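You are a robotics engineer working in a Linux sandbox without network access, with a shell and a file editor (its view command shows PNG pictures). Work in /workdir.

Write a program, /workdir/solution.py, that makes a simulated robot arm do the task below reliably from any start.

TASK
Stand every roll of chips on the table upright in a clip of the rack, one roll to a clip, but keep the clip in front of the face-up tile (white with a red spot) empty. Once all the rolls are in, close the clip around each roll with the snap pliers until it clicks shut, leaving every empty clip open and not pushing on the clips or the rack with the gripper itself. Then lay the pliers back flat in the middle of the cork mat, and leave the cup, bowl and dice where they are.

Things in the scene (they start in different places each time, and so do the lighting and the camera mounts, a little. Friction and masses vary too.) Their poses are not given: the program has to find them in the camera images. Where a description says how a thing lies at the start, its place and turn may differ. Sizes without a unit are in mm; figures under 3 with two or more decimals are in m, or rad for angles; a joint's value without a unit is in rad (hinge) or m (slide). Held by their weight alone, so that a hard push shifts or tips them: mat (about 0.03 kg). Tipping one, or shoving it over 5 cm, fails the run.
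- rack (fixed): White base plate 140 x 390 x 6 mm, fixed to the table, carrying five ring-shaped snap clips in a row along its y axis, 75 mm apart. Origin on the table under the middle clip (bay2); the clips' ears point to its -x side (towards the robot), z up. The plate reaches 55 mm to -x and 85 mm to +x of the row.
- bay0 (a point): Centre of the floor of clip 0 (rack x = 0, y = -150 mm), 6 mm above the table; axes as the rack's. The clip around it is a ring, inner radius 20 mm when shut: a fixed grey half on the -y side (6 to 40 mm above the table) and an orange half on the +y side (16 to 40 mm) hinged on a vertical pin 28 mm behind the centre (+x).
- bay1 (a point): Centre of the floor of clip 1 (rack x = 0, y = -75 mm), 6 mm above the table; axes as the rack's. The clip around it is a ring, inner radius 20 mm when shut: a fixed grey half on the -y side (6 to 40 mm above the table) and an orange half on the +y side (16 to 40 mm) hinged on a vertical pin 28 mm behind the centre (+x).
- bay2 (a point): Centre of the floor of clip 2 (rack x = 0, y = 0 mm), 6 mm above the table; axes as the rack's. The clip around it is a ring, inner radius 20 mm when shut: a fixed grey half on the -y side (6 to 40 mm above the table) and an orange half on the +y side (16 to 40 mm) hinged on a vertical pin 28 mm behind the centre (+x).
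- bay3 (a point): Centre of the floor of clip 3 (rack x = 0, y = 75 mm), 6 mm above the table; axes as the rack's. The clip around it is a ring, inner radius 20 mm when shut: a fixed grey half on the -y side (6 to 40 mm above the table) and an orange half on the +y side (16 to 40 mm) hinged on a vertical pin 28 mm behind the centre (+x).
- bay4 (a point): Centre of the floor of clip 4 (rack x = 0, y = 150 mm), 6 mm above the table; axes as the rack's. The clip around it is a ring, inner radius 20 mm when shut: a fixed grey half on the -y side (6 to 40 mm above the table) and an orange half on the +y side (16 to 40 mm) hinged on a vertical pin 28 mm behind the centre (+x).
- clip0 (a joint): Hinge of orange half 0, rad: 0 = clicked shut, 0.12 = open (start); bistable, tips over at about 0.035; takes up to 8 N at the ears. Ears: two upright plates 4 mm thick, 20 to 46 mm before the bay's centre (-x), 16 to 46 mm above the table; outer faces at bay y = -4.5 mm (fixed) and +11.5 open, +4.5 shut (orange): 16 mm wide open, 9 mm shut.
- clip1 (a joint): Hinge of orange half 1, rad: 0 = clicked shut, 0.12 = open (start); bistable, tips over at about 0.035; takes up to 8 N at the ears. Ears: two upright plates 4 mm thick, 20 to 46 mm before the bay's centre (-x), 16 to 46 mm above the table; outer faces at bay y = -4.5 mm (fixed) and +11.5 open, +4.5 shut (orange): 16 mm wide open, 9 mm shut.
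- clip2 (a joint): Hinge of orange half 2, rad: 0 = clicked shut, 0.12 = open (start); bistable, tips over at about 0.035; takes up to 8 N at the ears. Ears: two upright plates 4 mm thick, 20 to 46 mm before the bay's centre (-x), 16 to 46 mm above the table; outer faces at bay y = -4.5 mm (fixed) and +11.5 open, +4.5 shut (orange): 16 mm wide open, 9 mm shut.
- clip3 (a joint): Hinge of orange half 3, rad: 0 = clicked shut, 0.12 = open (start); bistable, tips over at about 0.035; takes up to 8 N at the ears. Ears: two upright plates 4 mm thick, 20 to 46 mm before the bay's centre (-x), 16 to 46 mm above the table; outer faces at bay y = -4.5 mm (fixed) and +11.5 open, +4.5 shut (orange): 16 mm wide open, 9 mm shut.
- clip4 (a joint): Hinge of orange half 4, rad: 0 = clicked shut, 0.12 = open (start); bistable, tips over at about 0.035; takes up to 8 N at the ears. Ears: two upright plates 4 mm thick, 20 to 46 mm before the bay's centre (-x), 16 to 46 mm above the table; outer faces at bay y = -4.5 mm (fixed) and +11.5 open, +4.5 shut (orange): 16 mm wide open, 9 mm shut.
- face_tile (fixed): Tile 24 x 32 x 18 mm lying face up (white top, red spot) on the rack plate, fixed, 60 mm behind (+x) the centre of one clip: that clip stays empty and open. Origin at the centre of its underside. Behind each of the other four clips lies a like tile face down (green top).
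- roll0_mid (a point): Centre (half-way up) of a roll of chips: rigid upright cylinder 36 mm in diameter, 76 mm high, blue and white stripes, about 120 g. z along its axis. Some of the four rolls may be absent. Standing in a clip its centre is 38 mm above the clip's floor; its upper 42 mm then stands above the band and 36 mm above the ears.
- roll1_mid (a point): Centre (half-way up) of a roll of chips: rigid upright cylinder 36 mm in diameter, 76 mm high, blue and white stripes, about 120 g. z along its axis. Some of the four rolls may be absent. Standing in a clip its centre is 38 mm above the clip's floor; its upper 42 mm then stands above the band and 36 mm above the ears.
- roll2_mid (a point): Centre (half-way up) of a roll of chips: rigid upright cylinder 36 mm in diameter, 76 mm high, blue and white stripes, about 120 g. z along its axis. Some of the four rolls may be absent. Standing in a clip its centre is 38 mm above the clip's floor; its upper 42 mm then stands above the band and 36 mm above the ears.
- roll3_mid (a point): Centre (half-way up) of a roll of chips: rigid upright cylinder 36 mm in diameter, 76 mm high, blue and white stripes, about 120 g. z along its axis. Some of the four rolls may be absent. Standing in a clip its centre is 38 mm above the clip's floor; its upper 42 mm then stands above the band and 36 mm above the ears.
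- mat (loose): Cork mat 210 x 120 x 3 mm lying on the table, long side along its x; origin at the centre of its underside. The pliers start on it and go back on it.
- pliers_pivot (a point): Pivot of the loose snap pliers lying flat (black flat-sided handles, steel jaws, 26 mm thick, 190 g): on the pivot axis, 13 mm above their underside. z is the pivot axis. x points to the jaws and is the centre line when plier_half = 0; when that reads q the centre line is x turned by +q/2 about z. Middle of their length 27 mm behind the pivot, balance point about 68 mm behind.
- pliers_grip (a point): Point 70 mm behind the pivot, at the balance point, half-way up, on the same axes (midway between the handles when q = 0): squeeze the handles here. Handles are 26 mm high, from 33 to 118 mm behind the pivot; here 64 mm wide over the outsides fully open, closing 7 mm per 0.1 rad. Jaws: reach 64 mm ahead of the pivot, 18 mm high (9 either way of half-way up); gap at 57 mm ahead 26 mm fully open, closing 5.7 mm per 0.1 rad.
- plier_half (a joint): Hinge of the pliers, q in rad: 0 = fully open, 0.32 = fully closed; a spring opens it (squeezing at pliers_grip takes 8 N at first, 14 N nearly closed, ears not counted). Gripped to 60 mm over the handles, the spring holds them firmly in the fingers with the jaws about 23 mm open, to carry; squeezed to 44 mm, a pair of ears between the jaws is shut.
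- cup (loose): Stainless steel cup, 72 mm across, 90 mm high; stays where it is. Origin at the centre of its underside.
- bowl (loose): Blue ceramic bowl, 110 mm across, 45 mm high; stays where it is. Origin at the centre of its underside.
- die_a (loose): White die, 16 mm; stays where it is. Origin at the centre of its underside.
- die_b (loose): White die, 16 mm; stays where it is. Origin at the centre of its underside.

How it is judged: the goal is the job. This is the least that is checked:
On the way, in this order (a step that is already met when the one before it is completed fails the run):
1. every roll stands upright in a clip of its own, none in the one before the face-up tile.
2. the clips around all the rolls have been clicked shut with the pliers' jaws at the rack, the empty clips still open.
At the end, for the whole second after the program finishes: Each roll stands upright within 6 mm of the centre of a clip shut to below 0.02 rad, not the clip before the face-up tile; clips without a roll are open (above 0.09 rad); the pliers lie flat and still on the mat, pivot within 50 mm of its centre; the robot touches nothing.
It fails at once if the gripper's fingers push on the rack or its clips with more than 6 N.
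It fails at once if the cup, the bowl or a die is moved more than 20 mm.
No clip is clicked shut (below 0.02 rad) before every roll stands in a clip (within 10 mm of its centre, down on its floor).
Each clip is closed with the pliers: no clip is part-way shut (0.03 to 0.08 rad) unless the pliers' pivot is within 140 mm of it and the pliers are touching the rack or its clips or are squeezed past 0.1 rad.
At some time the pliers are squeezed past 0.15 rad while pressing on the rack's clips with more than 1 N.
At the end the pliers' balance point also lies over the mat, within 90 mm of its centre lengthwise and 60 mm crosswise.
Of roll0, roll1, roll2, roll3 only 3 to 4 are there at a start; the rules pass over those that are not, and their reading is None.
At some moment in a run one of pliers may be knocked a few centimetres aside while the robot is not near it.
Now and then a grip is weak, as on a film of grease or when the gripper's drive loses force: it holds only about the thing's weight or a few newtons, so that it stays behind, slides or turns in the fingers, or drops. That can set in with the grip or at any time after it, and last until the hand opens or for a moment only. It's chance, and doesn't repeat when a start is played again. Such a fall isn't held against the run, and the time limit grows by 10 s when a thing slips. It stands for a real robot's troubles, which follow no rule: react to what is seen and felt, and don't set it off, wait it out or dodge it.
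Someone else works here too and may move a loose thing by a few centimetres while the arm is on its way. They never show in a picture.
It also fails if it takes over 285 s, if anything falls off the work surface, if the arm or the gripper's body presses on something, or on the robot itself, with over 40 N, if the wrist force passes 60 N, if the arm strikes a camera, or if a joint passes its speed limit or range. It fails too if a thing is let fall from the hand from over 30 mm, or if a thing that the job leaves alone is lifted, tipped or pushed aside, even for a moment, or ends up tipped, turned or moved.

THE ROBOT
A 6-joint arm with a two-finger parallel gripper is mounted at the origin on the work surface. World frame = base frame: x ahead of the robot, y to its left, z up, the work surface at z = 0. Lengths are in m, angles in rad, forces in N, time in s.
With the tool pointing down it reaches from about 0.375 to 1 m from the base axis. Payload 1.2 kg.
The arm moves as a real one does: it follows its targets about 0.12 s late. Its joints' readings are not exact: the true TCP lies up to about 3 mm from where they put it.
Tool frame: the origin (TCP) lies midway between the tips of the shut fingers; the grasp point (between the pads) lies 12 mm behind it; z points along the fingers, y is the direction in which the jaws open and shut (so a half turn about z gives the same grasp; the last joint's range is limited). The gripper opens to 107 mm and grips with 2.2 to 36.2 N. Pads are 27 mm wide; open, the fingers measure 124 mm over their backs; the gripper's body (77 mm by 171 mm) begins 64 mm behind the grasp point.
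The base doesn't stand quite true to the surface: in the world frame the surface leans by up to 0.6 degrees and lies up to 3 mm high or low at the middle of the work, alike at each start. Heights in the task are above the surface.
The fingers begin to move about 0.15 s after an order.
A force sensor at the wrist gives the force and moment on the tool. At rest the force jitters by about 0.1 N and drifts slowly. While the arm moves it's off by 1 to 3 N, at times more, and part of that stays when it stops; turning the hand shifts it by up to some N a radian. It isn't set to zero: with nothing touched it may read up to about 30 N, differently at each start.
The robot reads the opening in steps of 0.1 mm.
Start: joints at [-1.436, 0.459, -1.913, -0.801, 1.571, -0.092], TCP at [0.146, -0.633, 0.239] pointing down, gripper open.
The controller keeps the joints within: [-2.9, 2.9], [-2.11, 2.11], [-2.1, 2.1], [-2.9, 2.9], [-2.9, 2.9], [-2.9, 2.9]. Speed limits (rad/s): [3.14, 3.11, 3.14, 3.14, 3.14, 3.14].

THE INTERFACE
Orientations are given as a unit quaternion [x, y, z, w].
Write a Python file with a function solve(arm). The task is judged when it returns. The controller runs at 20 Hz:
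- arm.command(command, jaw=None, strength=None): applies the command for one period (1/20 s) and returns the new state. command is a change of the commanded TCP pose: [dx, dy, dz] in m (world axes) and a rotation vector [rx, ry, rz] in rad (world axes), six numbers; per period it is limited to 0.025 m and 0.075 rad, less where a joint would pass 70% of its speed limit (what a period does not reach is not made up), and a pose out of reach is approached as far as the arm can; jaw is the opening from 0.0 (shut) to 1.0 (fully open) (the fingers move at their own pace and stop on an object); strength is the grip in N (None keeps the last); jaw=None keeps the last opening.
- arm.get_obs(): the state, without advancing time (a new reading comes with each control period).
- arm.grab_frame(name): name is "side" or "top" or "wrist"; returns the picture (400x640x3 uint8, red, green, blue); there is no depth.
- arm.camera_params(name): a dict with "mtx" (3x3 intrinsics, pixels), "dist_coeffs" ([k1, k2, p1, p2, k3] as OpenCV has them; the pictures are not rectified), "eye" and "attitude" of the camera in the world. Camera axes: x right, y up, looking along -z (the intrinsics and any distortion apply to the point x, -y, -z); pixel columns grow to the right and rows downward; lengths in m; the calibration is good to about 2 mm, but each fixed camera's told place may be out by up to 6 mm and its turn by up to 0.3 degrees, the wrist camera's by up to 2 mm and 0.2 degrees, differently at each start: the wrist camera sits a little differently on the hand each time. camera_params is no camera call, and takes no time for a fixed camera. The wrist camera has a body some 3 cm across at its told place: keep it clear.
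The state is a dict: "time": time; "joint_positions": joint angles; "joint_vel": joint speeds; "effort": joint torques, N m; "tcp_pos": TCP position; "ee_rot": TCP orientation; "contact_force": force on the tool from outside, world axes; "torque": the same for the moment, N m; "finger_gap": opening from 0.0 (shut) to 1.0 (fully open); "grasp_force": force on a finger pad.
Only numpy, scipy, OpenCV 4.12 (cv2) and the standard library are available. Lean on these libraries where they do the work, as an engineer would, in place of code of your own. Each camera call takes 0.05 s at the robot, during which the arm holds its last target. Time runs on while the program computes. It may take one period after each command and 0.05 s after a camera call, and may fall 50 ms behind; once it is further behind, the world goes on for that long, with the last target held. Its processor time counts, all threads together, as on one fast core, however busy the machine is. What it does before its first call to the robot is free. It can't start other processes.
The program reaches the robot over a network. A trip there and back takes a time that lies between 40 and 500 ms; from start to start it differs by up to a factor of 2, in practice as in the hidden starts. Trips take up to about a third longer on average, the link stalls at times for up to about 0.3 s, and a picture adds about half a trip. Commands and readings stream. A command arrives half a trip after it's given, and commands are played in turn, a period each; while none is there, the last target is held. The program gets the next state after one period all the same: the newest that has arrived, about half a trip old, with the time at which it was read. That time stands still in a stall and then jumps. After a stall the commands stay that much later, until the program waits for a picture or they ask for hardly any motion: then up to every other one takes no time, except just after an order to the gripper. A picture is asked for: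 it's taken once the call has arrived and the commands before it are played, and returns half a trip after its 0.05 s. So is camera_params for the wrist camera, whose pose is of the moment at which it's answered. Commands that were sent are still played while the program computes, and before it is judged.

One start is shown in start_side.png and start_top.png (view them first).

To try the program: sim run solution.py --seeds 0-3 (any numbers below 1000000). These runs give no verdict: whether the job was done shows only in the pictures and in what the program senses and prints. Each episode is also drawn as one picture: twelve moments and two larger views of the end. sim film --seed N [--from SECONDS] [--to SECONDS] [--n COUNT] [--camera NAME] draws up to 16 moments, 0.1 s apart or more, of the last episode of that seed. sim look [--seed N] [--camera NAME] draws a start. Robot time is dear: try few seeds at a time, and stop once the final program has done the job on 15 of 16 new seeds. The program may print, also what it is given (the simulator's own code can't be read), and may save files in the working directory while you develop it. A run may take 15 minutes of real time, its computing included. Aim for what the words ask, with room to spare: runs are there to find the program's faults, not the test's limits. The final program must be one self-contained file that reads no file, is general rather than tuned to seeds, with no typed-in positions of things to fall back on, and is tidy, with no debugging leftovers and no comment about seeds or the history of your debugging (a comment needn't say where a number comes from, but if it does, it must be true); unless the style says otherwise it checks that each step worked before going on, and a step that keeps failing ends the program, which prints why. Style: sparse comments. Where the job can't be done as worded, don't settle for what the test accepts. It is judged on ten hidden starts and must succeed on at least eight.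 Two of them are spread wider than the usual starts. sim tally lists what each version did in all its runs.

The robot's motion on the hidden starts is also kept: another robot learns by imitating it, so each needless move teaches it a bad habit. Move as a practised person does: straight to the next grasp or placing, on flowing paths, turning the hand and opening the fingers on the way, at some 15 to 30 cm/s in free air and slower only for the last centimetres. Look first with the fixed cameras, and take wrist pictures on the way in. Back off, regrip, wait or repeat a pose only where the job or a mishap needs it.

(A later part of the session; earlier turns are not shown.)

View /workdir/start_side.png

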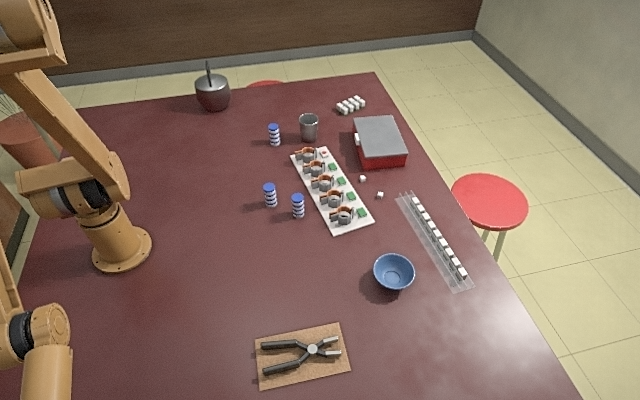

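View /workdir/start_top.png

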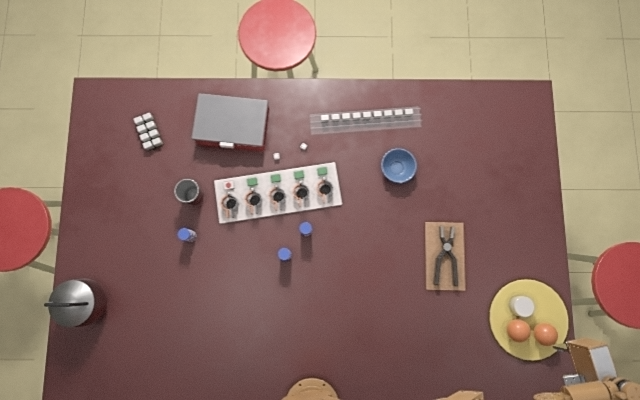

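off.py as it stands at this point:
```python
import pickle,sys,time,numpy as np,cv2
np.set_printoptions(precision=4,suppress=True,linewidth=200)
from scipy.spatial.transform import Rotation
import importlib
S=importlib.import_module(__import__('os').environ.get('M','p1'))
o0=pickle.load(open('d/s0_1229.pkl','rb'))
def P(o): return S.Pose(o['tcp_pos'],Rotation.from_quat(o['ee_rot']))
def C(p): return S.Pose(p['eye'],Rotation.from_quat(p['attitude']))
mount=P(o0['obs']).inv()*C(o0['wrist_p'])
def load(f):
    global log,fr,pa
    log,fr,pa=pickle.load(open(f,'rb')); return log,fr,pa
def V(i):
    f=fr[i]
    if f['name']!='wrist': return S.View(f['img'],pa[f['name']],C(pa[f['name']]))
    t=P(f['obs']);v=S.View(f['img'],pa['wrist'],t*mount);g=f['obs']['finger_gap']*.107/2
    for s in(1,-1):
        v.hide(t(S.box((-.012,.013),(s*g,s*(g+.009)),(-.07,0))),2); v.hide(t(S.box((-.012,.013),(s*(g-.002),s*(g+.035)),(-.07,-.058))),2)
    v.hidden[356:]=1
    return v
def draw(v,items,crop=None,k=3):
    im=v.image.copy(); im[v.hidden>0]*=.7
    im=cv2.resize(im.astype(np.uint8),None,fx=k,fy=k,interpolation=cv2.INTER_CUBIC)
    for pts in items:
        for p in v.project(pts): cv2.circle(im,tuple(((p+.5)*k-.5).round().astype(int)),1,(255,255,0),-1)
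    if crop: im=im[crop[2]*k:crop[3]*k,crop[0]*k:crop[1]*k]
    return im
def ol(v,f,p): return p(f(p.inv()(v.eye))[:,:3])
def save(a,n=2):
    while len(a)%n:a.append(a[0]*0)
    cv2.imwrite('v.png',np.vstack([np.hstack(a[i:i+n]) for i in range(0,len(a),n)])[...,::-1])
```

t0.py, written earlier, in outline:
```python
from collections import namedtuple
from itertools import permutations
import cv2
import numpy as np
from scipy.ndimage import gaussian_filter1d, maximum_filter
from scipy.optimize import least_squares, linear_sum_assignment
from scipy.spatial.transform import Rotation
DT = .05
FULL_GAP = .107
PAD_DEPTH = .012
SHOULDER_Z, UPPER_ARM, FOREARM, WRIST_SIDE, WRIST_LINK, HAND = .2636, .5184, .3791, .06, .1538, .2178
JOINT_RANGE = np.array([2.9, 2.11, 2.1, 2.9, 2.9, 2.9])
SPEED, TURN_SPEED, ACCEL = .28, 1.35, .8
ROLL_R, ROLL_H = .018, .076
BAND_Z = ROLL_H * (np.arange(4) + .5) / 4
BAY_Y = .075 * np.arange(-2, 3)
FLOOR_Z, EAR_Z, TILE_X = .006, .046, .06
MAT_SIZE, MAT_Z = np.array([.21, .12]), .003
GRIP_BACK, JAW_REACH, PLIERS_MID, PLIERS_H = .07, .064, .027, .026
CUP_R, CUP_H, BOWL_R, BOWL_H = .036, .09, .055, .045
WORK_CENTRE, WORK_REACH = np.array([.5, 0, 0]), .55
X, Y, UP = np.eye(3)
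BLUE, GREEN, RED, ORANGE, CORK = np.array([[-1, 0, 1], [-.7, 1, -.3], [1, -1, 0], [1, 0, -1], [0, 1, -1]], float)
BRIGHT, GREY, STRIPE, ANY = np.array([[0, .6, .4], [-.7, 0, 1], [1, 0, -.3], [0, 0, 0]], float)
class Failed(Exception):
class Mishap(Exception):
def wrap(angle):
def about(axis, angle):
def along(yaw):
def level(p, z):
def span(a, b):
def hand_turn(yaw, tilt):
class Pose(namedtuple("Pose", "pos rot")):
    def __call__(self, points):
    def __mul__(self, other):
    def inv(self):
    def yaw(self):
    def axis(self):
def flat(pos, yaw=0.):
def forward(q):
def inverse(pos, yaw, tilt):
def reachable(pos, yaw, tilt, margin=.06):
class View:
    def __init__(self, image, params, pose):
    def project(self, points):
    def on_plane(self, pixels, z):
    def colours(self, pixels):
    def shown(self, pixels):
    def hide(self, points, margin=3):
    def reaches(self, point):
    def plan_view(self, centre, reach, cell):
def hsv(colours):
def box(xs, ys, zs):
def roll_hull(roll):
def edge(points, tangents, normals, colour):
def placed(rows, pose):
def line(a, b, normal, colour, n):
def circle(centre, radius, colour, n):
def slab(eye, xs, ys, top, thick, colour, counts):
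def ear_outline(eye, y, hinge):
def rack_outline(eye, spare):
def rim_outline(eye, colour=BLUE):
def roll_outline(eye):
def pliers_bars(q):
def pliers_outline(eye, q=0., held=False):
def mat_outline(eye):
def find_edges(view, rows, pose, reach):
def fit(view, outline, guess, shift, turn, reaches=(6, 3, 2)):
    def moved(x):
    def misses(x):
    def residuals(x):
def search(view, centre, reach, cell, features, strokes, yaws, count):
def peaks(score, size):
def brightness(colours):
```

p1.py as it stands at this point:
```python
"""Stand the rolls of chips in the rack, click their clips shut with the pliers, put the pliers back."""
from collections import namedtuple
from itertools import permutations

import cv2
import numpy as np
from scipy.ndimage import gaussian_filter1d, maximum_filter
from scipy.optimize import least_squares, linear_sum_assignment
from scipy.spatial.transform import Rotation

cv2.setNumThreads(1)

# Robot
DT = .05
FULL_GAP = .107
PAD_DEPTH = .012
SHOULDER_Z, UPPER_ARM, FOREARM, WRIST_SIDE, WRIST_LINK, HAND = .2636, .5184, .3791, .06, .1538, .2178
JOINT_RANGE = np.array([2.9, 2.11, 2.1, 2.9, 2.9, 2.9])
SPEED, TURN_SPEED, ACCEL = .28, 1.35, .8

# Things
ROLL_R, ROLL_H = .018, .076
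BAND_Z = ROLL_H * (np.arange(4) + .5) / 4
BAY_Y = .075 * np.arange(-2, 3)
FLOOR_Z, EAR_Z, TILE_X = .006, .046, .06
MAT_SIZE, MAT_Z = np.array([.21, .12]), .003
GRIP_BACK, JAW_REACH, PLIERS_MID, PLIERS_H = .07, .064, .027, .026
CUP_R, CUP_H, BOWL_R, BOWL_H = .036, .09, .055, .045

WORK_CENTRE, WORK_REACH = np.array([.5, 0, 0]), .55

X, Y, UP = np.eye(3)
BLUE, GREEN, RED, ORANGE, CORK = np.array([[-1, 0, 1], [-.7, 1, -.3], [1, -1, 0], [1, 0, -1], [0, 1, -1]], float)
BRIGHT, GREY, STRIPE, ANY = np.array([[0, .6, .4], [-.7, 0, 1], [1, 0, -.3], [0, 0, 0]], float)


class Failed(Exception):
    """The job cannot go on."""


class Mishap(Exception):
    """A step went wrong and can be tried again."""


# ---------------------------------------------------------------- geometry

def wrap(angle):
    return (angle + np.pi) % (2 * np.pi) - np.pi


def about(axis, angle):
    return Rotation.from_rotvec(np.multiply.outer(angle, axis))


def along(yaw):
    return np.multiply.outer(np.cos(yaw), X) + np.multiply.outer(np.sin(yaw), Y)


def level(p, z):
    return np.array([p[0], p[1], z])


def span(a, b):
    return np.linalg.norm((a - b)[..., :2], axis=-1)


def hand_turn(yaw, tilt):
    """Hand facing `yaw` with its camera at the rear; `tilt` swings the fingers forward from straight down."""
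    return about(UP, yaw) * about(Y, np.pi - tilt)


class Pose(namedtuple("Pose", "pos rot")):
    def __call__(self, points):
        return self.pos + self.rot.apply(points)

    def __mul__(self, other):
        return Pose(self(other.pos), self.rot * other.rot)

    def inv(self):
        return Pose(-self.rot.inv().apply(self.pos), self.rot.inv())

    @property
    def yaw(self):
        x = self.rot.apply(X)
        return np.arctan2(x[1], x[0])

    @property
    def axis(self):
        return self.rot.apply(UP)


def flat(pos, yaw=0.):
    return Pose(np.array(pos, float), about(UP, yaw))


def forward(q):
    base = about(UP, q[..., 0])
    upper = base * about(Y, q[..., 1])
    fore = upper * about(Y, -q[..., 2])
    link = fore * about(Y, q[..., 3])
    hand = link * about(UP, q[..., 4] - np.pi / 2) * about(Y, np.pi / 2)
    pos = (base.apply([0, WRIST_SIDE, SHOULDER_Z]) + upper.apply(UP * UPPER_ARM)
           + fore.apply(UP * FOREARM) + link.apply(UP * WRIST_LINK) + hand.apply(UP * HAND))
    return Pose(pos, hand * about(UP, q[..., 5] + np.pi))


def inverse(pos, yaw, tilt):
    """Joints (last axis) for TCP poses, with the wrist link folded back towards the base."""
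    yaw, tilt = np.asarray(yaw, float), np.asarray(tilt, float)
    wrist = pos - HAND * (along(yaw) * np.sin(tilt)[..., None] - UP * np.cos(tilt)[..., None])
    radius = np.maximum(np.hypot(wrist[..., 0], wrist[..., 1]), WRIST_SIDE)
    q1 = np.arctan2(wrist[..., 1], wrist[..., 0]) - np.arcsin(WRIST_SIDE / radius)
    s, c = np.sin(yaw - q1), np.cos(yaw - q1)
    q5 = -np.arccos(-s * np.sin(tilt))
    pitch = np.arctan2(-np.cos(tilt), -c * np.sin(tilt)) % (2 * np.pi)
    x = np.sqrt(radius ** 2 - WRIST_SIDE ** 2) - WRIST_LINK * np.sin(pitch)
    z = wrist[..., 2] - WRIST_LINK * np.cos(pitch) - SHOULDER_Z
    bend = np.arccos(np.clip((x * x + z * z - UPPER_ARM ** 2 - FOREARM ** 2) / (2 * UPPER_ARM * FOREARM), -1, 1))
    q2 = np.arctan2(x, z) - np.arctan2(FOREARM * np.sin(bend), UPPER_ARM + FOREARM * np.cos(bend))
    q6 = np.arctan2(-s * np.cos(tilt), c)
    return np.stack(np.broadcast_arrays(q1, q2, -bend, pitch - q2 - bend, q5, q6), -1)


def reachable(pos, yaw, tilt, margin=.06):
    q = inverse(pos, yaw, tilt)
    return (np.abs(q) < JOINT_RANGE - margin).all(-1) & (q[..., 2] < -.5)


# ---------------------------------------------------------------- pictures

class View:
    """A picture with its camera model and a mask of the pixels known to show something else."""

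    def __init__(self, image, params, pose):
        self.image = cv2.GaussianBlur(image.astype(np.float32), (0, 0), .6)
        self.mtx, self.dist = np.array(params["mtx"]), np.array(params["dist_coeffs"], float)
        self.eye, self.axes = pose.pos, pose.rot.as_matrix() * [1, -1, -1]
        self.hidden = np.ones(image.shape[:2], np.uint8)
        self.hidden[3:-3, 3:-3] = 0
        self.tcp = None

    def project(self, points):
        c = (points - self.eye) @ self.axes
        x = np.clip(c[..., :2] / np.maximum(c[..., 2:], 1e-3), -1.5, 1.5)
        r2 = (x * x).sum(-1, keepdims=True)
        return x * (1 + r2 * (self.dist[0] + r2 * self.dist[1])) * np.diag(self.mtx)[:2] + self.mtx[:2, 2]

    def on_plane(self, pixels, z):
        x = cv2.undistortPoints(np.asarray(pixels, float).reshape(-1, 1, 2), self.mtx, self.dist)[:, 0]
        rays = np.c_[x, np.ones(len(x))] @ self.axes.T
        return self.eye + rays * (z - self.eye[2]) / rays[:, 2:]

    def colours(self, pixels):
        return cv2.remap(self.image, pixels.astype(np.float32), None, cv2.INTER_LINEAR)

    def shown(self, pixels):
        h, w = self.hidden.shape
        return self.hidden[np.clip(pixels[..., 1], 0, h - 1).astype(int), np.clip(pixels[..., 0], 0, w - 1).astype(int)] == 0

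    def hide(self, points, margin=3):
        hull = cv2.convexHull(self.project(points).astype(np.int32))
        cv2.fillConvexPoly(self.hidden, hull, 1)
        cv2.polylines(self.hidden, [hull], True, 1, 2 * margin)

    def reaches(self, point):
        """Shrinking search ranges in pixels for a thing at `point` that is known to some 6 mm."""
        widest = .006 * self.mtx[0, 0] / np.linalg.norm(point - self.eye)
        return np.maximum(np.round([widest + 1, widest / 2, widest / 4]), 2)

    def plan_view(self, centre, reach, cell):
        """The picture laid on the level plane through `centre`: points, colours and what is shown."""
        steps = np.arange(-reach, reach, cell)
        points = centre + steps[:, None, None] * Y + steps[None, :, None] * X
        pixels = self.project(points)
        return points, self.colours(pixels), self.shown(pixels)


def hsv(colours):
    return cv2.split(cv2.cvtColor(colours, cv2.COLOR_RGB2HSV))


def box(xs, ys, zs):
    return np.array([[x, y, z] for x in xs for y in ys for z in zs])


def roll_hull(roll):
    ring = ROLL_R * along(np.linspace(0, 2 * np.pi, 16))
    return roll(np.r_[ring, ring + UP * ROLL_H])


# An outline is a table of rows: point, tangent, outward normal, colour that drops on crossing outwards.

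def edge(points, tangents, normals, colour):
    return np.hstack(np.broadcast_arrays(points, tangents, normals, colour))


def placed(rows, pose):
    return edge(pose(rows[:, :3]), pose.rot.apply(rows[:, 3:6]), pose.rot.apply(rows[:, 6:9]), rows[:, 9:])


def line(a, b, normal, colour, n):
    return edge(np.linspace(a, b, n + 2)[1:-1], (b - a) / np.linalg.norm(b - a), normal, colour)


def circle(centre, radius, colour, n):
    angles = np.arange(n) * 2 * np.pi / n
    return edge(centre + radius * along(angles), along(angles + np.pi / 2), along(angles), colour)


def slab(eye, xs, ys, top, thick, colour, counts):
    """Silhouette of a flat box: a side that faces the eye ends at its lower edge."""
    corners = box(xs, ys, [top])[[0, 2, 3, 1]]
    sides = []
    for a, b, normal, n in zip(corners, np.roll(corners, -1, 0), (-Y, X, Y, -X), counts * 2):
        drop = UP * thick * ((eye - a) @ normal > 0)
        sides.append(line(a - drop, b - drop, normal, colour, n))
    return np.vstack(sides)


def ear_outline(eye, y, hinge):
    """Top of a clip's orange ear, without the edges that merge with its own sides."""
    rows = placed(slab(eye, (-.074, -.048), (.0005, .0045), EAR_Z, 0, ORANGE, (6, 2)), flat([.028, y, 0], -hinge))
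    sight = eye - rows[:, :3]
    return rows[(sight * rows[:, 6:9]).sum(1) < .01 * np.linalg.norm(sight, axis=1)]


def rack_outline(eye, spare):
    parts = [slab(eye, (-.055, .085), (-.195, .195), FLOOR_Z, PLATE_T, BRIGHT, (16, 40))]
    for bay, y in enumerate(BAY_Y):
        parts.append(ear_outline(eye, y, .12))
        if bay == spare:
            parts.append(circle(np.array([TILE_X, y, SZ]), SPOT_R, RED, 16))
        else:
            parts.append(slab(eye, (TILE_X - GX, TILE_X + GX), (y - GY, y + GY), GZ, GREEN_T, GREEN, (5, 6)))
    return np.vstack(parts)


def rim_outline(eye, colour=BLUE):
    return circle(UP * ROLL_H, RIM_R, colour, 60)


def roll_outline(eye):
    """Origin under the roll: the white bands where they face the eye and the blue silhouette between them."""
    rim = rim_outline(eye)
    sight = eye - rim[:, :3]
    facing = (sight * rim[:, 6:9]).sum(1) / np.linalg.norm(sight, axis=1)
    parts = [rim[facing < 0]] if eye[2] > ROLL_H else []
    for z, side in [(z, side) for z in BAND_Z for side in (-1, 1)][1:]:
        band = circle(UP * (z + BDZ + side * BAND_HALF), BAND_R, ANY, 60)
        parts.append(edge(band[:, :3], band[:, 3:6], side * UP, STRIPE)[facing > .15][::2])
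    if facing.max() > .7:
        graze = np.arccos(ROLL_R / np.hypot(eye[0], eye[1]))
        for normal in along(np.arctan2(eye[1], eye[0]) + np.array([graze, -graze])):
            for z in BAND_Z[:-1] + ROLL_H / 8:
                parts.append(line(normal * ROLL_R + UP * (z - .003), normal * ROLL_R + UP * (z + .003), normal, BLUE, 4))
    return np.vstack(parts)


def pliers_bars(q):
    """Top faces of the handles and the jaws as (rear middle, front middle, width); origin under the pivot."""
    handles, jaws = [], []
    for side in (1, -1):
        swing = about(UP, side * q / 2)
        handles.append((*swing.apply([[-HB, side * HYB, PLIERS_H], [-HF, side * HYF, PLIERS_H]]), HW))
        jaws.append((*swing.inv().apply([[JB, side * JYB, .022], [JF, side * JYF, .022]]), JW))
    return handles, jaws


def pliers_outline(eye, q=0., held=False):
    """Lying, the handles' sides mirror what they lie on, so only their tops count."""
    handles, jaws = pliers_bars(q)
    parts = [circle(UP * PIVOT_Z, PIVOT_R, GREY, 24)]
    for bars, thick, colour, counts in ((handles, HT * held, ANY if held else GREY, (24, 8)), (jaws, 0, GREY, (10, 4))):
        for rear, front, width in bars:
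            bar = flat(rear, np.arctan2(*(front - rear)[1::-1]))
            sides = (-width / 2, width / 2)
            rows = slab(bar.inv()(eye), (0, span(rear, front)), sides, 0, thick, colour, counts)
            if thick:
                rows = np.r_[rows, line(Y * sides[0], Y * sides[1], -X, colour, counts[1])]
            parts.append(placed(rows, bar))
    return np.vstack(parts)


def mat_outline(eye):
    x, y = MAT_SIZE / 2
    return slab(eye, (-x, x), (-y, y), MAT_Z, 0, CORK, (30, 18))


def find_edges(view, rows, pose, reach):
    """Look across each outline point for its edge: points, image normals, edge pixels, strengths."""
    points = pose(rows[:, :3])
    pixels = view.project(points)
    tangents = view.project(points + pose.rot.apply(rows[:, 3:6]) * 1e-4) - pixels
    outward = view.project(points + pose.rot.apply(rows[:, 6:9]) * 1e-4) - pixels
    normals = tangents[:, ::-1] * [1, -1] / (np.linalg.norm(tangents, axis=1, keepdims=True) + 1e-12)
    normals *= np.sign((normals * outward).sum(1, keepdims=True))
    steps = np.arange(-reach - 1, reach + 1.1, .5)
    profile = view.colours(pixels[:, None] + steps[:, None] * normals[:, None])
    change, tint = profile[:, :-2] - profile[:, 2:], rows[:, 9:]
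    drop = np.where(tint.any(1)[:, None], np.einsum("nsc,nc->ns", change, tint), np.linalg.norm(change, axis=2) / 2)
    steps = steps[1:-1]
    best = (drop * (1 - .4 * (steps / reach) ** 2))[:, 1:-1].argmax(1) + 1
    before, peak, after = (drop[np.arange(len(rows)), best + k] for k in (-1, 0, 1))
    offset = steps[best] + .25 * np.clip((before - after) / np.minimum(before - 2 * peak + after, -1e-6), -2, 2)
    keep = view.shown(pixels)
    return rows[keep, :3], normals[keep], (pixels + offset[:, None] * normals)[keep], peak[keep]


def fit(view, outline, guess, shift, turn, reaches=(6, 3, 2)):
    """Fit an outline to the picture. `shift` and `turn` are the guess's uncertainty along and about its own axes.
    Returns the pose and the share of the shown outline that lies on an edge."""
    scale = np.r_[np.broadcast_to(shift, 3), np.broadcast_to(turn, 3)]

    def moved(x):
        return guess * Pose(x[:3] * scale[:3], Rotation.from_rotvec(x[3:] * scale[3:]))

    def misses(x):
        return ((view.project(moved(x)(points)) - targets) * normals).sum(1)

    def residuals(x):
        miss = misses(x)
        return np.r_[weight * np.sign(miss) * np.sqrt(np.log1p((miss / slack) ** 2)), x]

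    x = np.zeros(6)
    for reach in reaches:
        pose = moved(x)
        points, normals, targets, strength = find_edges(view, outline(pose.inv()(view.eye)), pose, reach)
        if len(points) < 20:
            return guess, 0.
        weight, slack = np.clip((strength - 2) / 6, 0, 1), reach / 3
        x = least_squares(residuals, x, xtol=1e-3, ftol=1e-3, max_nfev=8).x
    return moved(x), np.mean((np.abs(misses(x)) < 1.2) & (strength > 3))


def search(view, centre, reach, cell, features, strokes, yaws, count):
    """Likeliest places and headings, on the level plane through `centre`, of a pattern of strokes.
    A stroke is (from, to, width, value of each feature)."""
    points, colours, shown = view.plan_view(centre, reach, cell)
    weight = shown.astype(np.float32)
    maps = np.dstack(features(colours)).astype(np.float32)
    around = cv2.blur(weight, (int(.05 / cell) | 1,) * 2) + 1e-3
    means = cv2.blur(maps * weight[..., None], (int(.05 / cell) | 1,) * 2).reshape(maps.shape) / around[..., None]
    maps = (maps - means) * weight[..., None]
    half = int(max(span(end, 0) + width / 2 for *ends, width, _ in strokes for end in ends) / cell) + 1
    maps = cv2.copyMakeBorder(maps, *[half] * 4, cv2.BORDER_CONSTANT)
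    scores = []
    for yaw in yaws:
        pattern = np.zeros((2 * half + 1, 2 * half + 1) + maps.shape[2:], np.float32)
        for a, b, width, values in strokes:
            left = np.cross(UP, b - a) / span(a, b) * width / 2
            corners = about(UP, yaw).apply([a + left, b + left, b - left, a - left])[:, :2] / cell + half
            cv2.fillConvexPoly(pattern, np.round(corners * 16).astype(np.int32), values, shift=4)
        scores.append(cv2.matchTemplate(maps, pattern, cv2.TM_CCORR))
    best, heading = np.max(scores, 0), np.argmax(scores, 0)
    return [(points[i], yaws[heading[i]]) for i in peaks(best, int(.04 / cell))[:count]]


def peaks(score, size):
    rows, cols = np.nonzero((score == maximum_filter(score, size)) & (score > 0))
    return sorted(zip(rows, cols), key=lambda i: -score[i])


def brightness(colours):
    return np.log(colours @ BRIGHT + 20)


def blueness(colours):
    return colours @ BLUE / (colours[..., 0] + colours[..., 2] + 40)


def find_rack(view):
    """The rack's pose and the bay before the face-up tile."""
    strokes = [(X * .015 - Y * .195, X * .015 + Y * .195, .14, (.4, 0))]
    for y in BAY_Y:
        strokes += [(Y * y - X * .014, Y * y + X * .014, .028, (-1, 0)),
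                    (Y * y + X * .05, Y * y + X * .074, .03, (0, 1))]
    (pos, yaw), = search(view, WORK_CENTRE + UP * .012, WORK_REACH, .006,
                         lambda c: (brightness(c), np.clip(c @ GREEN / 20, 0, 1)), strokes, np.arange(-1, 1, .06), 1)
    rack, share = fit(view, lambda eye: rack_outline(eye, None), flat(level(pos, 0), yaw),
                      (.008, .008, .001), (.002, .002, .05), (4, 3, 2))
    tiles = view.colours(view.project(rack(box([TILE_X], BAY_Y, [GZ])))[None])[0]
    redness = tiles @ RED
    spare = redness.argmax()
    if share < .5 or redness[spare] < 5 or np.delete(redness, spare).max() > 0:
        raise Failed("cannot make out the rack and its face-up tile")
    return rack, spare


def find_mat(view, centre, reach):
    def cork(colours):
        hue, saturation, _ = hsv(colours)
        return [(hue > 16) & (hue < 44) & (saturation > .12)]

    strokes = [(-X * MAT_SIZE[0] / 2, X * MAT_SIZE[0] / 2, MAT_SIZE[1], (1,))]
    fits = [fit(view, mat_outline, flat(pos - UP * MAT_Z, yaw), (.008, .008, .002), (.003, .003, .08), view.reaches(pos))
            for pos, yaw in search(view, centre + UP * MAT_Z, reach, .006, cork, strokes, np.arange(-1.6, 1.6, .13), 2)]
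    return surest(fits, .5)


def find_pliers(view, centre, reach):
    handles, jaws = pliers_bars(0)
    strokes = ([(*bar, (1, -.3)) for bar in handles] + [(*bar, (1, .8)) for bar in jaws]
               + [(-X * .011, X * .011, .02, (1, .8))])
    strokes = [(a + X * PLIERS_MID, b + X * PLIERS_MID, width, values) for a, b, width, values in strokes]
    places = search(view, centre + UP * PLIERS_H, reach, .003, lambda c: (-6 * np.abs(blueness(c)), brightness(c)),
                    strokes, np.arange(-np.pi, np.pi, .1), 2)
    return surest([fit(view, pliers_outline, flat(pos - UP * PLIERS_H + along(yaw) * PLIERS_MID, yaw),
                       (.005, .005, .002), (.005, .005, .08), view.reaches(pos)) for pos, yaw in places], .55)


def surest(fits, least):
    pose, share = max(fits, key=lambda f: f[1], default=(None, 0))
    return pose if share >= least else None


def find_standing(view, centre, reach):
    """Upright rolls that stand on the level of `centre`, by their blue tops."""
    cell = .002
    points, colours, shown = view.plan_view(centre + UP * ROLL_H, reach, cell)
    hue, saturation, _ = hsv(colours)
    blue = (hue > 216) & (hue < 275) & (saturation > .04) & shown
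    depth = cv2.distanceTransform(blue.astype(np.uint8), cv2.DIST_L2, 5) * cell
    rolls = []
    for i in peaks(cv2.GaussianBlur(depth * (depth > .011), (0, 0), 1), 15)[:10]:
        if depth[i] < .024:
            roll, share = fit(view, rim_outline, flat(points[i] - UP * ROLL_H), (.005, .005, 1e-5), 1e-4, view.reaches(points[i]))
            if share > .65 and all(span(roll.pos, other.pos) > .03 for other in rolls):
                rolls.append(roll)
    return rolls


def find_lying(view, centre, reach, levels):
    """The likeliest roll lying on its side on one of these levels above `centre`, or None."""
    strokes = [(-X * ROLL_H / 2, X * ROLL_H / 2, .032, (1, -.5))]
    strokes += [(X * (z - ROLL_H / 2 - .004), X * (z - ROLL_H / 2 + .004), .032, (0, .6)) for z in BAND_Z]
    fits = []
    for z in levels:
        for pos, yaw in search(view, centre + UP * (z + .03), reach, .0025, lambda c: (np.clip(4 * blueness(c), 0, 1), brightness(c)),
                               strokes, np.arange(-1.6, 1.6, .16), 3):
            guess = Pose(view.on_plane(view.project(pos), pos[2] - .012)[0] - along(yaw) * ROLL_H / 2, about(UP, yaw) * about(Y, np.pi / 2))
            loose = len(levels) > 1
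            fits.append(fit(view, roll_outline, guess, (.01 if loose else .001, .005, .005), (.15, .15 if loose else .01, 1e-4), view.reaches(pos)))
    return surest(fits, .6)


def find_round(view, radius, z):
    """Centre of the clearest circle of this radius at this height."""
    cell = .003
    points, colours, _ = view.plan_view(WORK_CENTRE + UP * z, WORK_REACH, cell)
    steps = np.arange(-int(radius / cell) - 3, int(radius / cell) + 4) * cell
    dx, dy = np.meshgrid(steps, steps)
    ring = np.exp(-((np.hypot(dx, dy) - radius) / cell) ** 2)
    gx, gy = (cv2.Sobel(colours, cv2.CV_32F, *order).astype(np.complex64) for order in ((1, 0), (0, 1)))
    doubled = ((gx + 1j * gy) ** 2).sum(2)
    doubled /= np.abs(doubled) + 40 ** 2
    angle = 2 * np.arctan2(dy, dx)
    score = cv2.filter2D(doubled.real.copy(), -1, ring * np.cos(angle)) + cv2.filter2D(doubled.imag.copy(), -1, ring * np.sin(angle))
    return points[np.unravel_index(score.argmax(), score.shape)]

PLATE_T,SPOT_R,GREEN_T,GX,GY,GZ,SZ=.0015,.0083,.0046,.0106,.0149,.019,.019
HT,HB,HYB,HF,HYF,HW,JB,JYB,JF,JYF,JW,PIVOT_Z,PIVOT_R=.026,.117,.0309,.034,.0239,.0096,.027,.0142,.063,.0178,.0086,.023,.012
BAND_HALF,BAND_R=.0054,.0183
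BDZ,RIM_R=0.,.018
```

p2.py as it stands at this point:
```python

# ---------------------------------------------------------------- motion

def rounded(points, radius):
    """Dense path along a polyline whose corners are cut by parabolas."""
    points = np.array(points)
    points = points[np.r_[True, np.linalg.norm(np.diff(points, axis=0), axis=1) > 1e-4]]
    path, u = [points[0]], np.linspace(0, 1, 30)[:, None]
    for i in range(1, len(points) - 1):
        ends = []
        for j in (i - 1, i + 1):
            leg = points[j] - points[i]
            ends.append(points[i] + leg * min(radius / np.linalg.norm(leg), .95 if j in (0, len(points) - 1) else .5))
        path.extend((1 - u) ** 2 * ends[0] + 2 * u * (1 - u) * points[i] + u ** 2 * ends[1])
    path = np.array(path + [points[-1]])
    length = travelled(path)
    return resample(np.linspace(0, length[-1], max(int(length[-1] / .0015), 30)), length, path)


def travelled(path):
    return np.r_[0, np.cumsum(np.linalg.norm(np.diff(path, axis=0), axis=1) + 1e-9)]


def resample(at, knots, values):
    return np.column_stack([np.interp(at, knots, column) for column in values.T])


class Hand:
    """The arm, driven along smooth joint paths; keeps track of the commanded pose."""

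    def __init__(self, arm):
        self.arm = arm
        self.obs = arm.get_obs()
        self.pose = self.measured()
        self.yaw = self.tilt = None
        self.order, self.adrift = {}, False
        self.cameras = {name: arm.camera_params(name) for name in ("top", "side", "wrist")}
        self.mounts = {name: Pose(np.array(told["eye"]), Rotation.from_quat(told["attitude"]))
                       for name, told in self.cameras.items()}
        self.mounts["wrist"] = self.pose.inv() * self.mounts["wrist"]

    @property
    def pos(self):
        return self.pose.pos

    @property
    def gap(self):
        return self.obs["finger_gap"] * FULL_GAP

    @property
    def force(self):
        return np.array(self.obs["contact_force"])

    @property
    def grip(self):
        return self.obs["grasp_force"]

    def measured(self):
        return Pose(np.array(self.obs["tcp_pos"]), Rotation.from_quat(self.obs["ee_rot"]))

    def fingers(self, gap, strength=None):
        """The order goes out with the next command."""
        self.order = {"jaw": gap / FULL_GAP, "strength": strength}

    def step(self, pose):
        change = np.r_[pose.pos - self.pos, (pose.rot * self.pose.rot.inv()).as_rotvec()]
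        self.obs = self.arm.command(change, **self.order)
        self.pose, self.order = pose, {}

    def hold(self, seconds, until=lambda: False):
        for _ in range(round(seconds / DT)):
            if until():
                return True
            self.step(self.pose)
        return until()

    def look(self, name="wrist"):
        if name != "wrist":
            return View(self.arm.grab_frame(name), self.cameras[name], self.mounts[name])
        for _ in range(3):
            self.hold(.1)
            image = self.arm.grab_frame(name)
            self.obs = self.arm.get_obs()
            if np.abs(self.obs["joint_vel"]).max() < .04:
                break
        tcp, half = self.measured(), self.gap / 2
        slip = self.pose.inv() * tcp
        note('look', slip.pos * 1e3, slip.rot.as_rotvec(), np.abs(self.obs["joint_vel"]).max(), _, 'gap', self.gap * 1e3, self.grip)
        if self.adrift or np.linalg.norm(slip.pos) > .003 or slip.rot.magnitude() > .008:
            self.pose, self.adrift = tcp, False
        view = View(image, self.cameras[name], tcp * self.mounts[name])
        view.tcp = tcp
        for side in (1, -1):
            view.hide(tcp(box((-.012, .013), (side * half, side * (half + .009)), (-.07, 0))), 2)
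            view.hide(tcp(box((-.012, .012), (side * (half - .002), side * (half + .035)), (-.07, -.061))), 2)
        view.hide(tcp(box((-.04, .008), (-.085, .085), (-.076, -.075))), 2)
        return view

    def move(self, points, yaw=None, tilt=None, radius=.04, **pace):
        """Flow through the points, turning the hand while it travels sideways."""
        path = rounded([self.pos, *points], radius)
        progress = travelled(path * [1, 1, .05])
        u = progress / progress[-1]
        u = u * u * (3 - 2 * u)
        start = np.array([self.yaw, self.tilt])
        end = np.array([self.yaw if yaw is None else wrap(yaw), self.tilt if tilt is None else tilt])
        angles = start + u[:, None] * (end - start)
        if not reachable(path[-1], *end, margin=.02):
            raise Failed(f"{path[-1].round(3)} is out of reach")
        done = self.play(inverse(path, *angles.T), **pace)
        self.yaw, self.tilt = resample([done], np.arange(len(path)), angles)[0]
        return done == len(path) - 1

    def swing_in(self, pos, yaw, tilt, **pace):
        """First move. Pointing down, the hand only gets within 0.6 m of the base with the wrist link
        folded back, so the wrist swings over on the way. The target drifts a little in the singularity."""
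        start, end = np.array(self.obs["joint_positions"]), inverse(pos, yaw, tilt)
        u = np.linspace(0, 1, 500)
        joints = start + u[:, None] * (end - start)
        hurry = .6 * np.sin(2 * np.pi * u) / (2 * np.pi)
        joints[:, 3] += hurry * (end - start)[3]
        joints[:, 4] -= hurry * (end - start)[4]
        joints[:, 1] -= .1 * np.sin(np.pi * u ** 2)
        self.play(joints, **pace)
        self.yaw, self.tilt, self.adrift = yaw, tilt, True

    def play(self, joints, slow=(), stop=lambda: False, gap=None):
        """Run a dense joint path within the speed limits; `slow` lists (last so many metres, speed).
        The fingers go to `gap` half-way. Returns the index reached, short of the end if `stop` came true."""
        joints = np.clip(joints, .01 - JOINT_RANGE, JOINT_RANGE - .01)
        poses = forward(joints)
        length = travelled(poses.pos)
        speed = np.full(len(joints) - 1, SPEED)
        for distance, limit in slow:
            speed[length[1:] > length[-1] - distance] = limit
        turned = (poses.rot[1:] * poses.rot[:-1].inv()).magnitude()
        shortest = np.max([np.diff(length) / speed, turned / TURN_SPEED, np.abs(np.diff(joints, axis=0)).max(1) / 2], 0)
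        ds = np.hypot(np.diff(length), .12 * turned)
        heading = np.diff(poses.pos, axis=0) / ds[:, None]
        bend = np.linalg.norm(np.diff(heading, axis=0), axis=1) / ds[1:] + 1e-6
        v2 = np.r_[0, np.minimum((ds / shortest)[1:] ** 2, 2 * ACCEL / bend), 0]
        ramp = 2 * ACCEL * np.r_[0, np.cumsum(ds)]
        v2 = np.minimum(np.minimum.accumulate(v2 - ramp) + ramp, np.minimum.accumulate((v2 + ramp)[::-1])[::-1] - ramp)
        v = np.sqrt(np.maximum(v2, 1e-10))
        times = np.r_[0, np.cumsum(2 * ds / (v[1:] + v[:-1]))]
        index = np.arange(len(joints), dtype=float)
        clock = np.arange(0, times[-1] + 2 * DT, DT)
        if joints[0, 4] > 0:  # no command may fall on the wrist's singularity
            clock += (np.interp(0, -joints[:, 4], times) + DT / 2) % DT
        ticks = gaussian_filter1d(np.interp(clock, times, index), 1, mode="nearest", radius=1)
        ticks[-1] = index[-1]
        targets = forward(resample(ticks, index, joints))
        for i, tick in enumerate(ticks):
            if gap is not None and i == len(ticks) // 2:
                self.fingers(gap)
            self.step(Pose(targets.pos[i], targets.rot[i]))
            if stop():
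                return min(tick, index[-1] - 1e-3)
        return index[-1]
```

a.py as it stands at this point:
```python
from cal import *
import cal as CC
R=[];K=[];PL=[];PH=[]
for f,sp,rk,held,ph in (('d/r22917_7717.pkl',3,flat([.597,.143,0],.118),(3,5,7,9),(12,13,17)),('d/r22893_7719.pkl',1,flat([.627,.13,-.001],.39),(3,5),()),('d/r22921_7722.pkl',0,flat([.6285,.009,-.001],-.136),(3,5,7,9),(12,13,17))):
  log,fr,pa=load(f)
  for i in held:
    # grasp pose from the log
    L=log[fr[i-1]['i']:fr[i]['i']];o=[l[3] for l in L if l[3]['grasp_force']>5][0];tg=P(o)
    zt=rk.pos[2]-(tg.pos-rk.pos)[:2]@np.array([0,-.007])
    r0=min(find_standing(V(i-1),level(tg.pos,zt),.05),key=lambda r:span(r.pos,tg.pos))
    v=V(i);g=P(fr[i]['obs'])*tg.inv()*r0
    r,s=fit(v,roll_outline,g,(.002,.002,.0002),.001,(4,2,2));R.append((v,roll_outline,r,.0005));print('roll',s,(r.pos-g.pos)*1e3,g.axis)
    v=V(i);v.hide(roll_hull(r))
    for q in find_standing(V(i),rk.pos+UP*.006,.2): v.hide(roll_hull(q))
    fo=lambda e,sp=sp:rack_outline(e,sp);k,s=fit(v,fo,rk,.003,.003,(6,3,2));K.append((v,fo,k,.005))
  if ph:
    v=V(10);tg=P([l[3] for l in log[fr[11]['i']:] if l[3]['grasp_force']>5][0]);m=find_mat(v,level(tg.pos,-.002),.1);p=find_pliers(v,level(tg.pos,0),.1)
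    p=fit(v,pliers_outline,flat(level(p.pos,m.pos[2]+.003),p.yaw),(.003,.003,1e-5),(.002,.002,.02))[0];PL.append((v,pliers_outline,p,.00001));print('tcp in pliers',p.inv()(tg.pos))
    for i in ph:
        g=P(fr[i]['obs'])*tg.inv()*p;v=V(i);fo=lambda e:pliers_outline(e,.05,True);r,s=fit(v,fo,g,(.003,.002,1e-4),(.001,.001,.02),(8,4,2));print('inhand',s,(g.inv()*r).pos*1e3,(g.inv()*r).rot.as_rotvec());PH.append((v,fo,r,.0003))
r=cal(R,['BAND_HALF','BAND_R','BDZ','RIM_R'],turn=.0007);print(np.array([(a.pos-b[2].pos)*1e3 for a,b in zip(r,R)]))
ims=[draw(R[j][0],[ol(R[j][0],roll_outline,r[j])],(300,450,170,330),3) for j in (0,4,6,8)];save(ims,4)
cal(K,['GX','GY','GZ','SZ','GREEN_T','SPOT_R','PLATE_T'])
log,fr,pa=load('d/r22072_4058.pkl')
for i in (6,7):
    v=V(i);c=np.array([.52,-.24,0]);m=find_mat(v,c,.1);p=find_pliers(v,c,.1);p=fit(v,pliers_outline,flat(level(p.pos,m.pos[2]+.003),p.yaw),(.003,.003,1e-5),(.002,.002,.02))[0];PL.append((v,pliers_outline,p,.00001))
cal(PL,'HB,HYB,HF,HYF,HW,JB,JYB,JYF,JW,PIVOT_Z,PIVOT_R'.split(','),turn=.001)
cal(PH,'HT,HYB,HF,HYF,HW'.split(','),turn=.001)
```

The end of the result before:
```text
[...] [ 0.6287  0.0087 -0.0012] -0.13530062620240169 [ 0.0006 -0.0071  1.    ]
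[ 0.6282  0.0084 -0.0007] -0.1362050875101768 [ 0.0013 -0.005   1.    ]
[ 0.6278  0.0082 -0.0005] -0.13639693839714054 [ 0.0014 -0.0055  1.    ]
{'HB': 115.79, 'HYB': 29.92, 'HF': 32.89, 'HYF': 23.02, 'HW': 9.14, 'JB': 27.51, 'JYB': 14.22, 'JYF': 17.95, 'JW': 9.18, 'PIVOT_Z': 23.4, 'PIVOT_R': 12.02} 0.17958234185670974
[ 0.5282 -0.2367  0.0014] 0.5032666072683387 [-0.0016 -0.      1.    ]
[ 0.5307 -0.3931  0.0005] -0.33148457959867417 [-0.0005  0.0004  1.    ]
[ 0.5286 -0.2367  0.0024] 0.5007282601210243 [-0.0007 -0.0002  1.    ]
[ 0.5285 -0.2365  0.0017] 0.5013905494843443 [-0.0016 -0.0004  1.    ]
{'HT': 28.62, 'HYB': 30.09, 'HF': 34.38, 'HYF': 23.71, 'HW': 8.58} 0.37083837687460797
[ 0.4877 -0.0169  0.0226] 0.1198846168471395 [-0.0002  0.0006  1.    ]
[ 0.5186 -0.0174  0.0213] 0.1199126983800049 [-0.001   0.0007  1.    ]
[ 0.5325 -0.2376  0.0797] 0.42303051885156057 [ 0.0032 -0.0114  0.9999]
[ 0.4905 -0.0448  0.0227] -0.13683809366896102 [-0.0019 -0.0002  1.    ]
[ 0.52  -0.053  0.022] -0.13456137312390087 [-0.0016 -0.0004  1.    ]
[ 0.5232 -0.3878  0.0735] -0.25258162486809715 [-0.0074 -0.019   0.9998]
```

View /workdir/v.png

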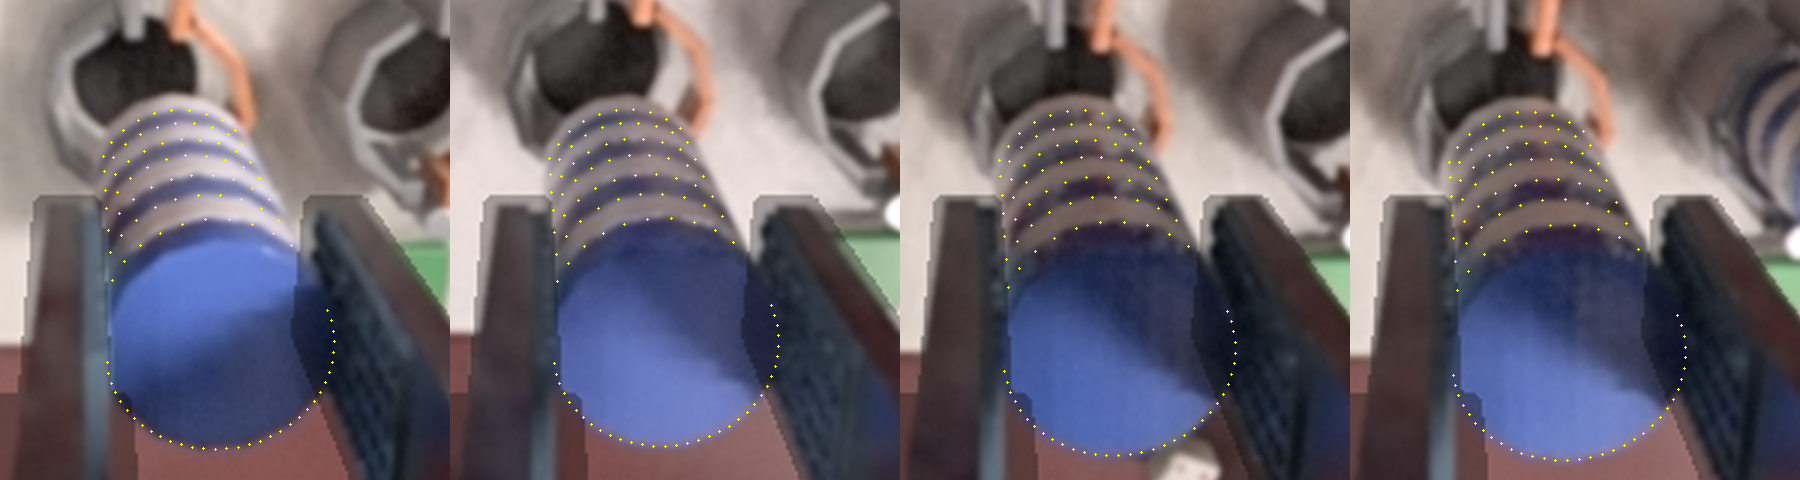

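```bash
cd /workdir; python3 - <<'E'
s=open('p1.py').read()
s=s[:s.index('PLATE_T,SPOT_R,GREEN_T,GX')].rstrip()+'\n'
s=s.replace("BAND_Z = ROLL_H * (np.arange(4) + .5) / 4","BAND_Z, BAND_HALF = ROLL_H * (np.arange(4) + .25) / 4, .0049")
s=s.replace("z + BDZ + side * BAND_HALF), BAND_R,","z + side * BAND_HALF), .0177,").replace("RIM_R",".0173")
s=s.replace("FLOOR_Z, PLATE_T,","FLOOR_Z, .003,").replace("[TILE_X, y, SZ]), SPOT_R,","[TILE_X, y, TILE_Z + .001]), .0083,")
s=s.replace("(TILE_X - GX, TILE_X + GX), (y - GY, y + GY), GZ, GREEN_T,","(TILE_X - .011, TILE_X + .011), (y - .0152, y + .0152), TILE_Z, .004,").replace("[GZ]","[TILE_Z]")
s=s.replace("FLOOR_Z, EAR_Z, TILE_X = .006, .046, .06","FLOOR_Z, EAR_Z, TILE_X, TILE_Z = .006, .046, .06, .018")
s=s.replace("[[-HB, side * HYB, PLIERS_H], [-HF, side * HYF, PLIERS_H]]), HW)","[[-.116, side * .03, PLIERS_H], [-.0336, side * .0234, PLIERS_H]]), .009)")
s=s.replace("[[JB, side * JYB, .022], [JF, side * JYF, .022]]), JW)","[[.0275, side * .0142, .022], [.063, side * .018, .022]]), .009)")
s=s.replace("circle(UP * PIVOT_Z, PIVOT_R,","circle(UP * .0234, .012,").replace("HT * held",".028 * held")
s=s.replace('''"""Origin under the roll: the white bands where they face the eye and the blue silhouette between them."""''','''"""Origin under the roll: the white bands where they face the eye, and the blue silhouette. The top is blue."""''')
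s=s.replace("for z in BAND_Z[:-1] + ROLL_H / 8:","for z in BAND_Z + ROLL_H / 8:")
s=s.replace('''    parts = [rim[facing < 0]] if eye[2] > ROLL_H else []
''','''    parts = [rim[facing < 0] if eye[2] > ROLL_H else edge(rim[:, :3], rim[:, 3:6], UP, BLUE)[facing > .15][::2]]
''')
s=s.replace("strokes, np.arange(-1.6, 1.6, .16), 3):","strokes, np.arange(-np.pi, np.pi, .18), 3):").replace("centre + UP * (z + .03), reach, .0025,","centre + UP * (z + .03), reach, .003,")
open('p1.py','w').write(s)
s=open('p2.py').read()
s=s.replace("joints[:, 1] -= .1 * np.sin(np.pi * u ** 2)","joints[:, 1] -= .17 * np.sin(np.pi * u ** 2)")
s=s.replace('''        self.yaw, self.tilt, self.adrift = yaw, tilt, True''','''        if self.obs["joint_positions"][4] > 0:
            raise Failed("the wrist did not swing over")
        self.yaw, self.tilt, self.adrift = yaw, tilt, True''')
open('p2.py','w').write(s)
E
cat p1.py p2.py > t0.py; cat > a.py <<'E'
from off import *
from t0 import *
class H(Hand):
    def __init__(s): s.obs={'joint_positions':[-1.436, 0.459, -1.913, -0.801, 1.571, -0.092]};s.L=[]
    def step(s,p): s.L.append(p); s.obs={'joint_positions':[0,0,0,0,-1,0]}
for p,y in(([.43,-.05,.125],.1),([.4,.3,.125],-.5),([.55,-.2,.125],1.),([.4,-.1,.125],-1.)):
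    h=H();h.swing_in(np.array(p),y,0);Pp=np.array([l.pos for l in h.L]);B=np.array([l(np.r_[box((-.04,.04),(-.086,.086),(-.076,-.17)),box((.1,),(-.04,0),(-.14,-.17))])[:,2].min() for l in h.L])
    print(len(Pp),Pp[::8,2].round(3),B[::8].round(3),sep='\n')
for f,c in(('d/r22921_7722.pkl',[.4984,-.3821,-.0024]),('d/r22917_7717.pkl',[.5097,-.2478,-.0019])):
  log,fr,pa=load(f);v=V(17);t=P(fr[17]['obs']);g=t*Pose(np.array([-.07,0,.003]),about(Y,np.pi))
  for rear, front, width in pliers_bars(.05)[0]:
    v.hide(g(np.r_[rear + box((0,), (-width, width), (0, -PLIERS_H)), front + box((.03,), (-width, width), (0, -PLIERS_H))]))
  def cork(colours):
        hue, saturation, _ = hsv(colours)
        return [(hue > 16) & (hue < 44) & (saturation > .12)]
  for pos,yaw in search(v,np.array(c)+UP*.003,.09,.006,cork,[(-X*.105,X*.105,.12,(1,))],np.arange(-1.6,1.6,.13),3): print(pos,yaw)
  for pos,yaw in search(v,np.array(c)+UP*.003,.2,.006,cork,[(-X*.105,X*.105,.12,(1,))],np.arange(-1.6,1.6,.13),3): print(' ',pos,yaw)
E
python3 a.py
```

```text
109
[0.237 0.203 0.185 0.218 0.264 0.299 0.319 0.322 0.302 0.26  0.206 0.156 0.126 0.125]
[0.313 0.264 0.21  0.187 0.192 0.206 0.218 0.224 0.222 0.211 0.18  0.165 0.175 0.2  ]
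130
[0.238 0.211 0.186 0.209 0.255 0.292 0.317 0.33  0.332 0.323 0.302 0.268 0.225 0.182 0.145 0.125 0.125]
[0.314 0.274 0.214 0.188 0.187 0.2   0.213 0.222 0.225 0.224 0.217 0.207 0.189 0.171 0.167 0.183 0.201]
111
[0.238 0.206 0.189 0.222 0.269 0.307 0.333 0.345 0.339 0.307 0.253 0.193 0.145 0.125]
[0.314 0.268 0.219 0.199 0.206 0.229 0.248 0.252 0.247 0.227 0.199 0.177 0.175 0.195]
104
[0.237 0.203 0.185 0.222 0.27  0.303 0.319 0.314 0.283 0.23  0.174 0.133 0.123]
[0.313 0.262 0.202 0.182 0.186 0.199 0.209 0.209 0.2   0.187 0.177 0.17  0.193]
[ 0.4444 -0.3701  0.0006] -0.17000000000000126
[ 0.4084 -0.3641  0.0006] -0.17000000000000126
[ 0.4684 -0.3761  0.0006] -0.17000000000000126
  [ 0.5024 -0.3841  0.0006] -0.30000000000000115
  [ 0.4724 -0.3301  0.0006] 1.2599999999999976
  [ 0.4484 -0.4141  0.0006] 1.3899999999999975
[ 0.5157 -0.2478  0.0011] 0.3499999999999983
[ 0.4617 -0.2178  0.0011] -1.2100000000000004
[ 0.4857 -0.2598  0.0011] 0.3499999999999983
  [ 0.5137 -0.2498  0.0011] 0.3499999999999983
  [ 0.4477 -0.2258  0.0011] -1.0800000000000005
  [ 0.4897 -0.3038  0.0011] -1.0800000000000005
```

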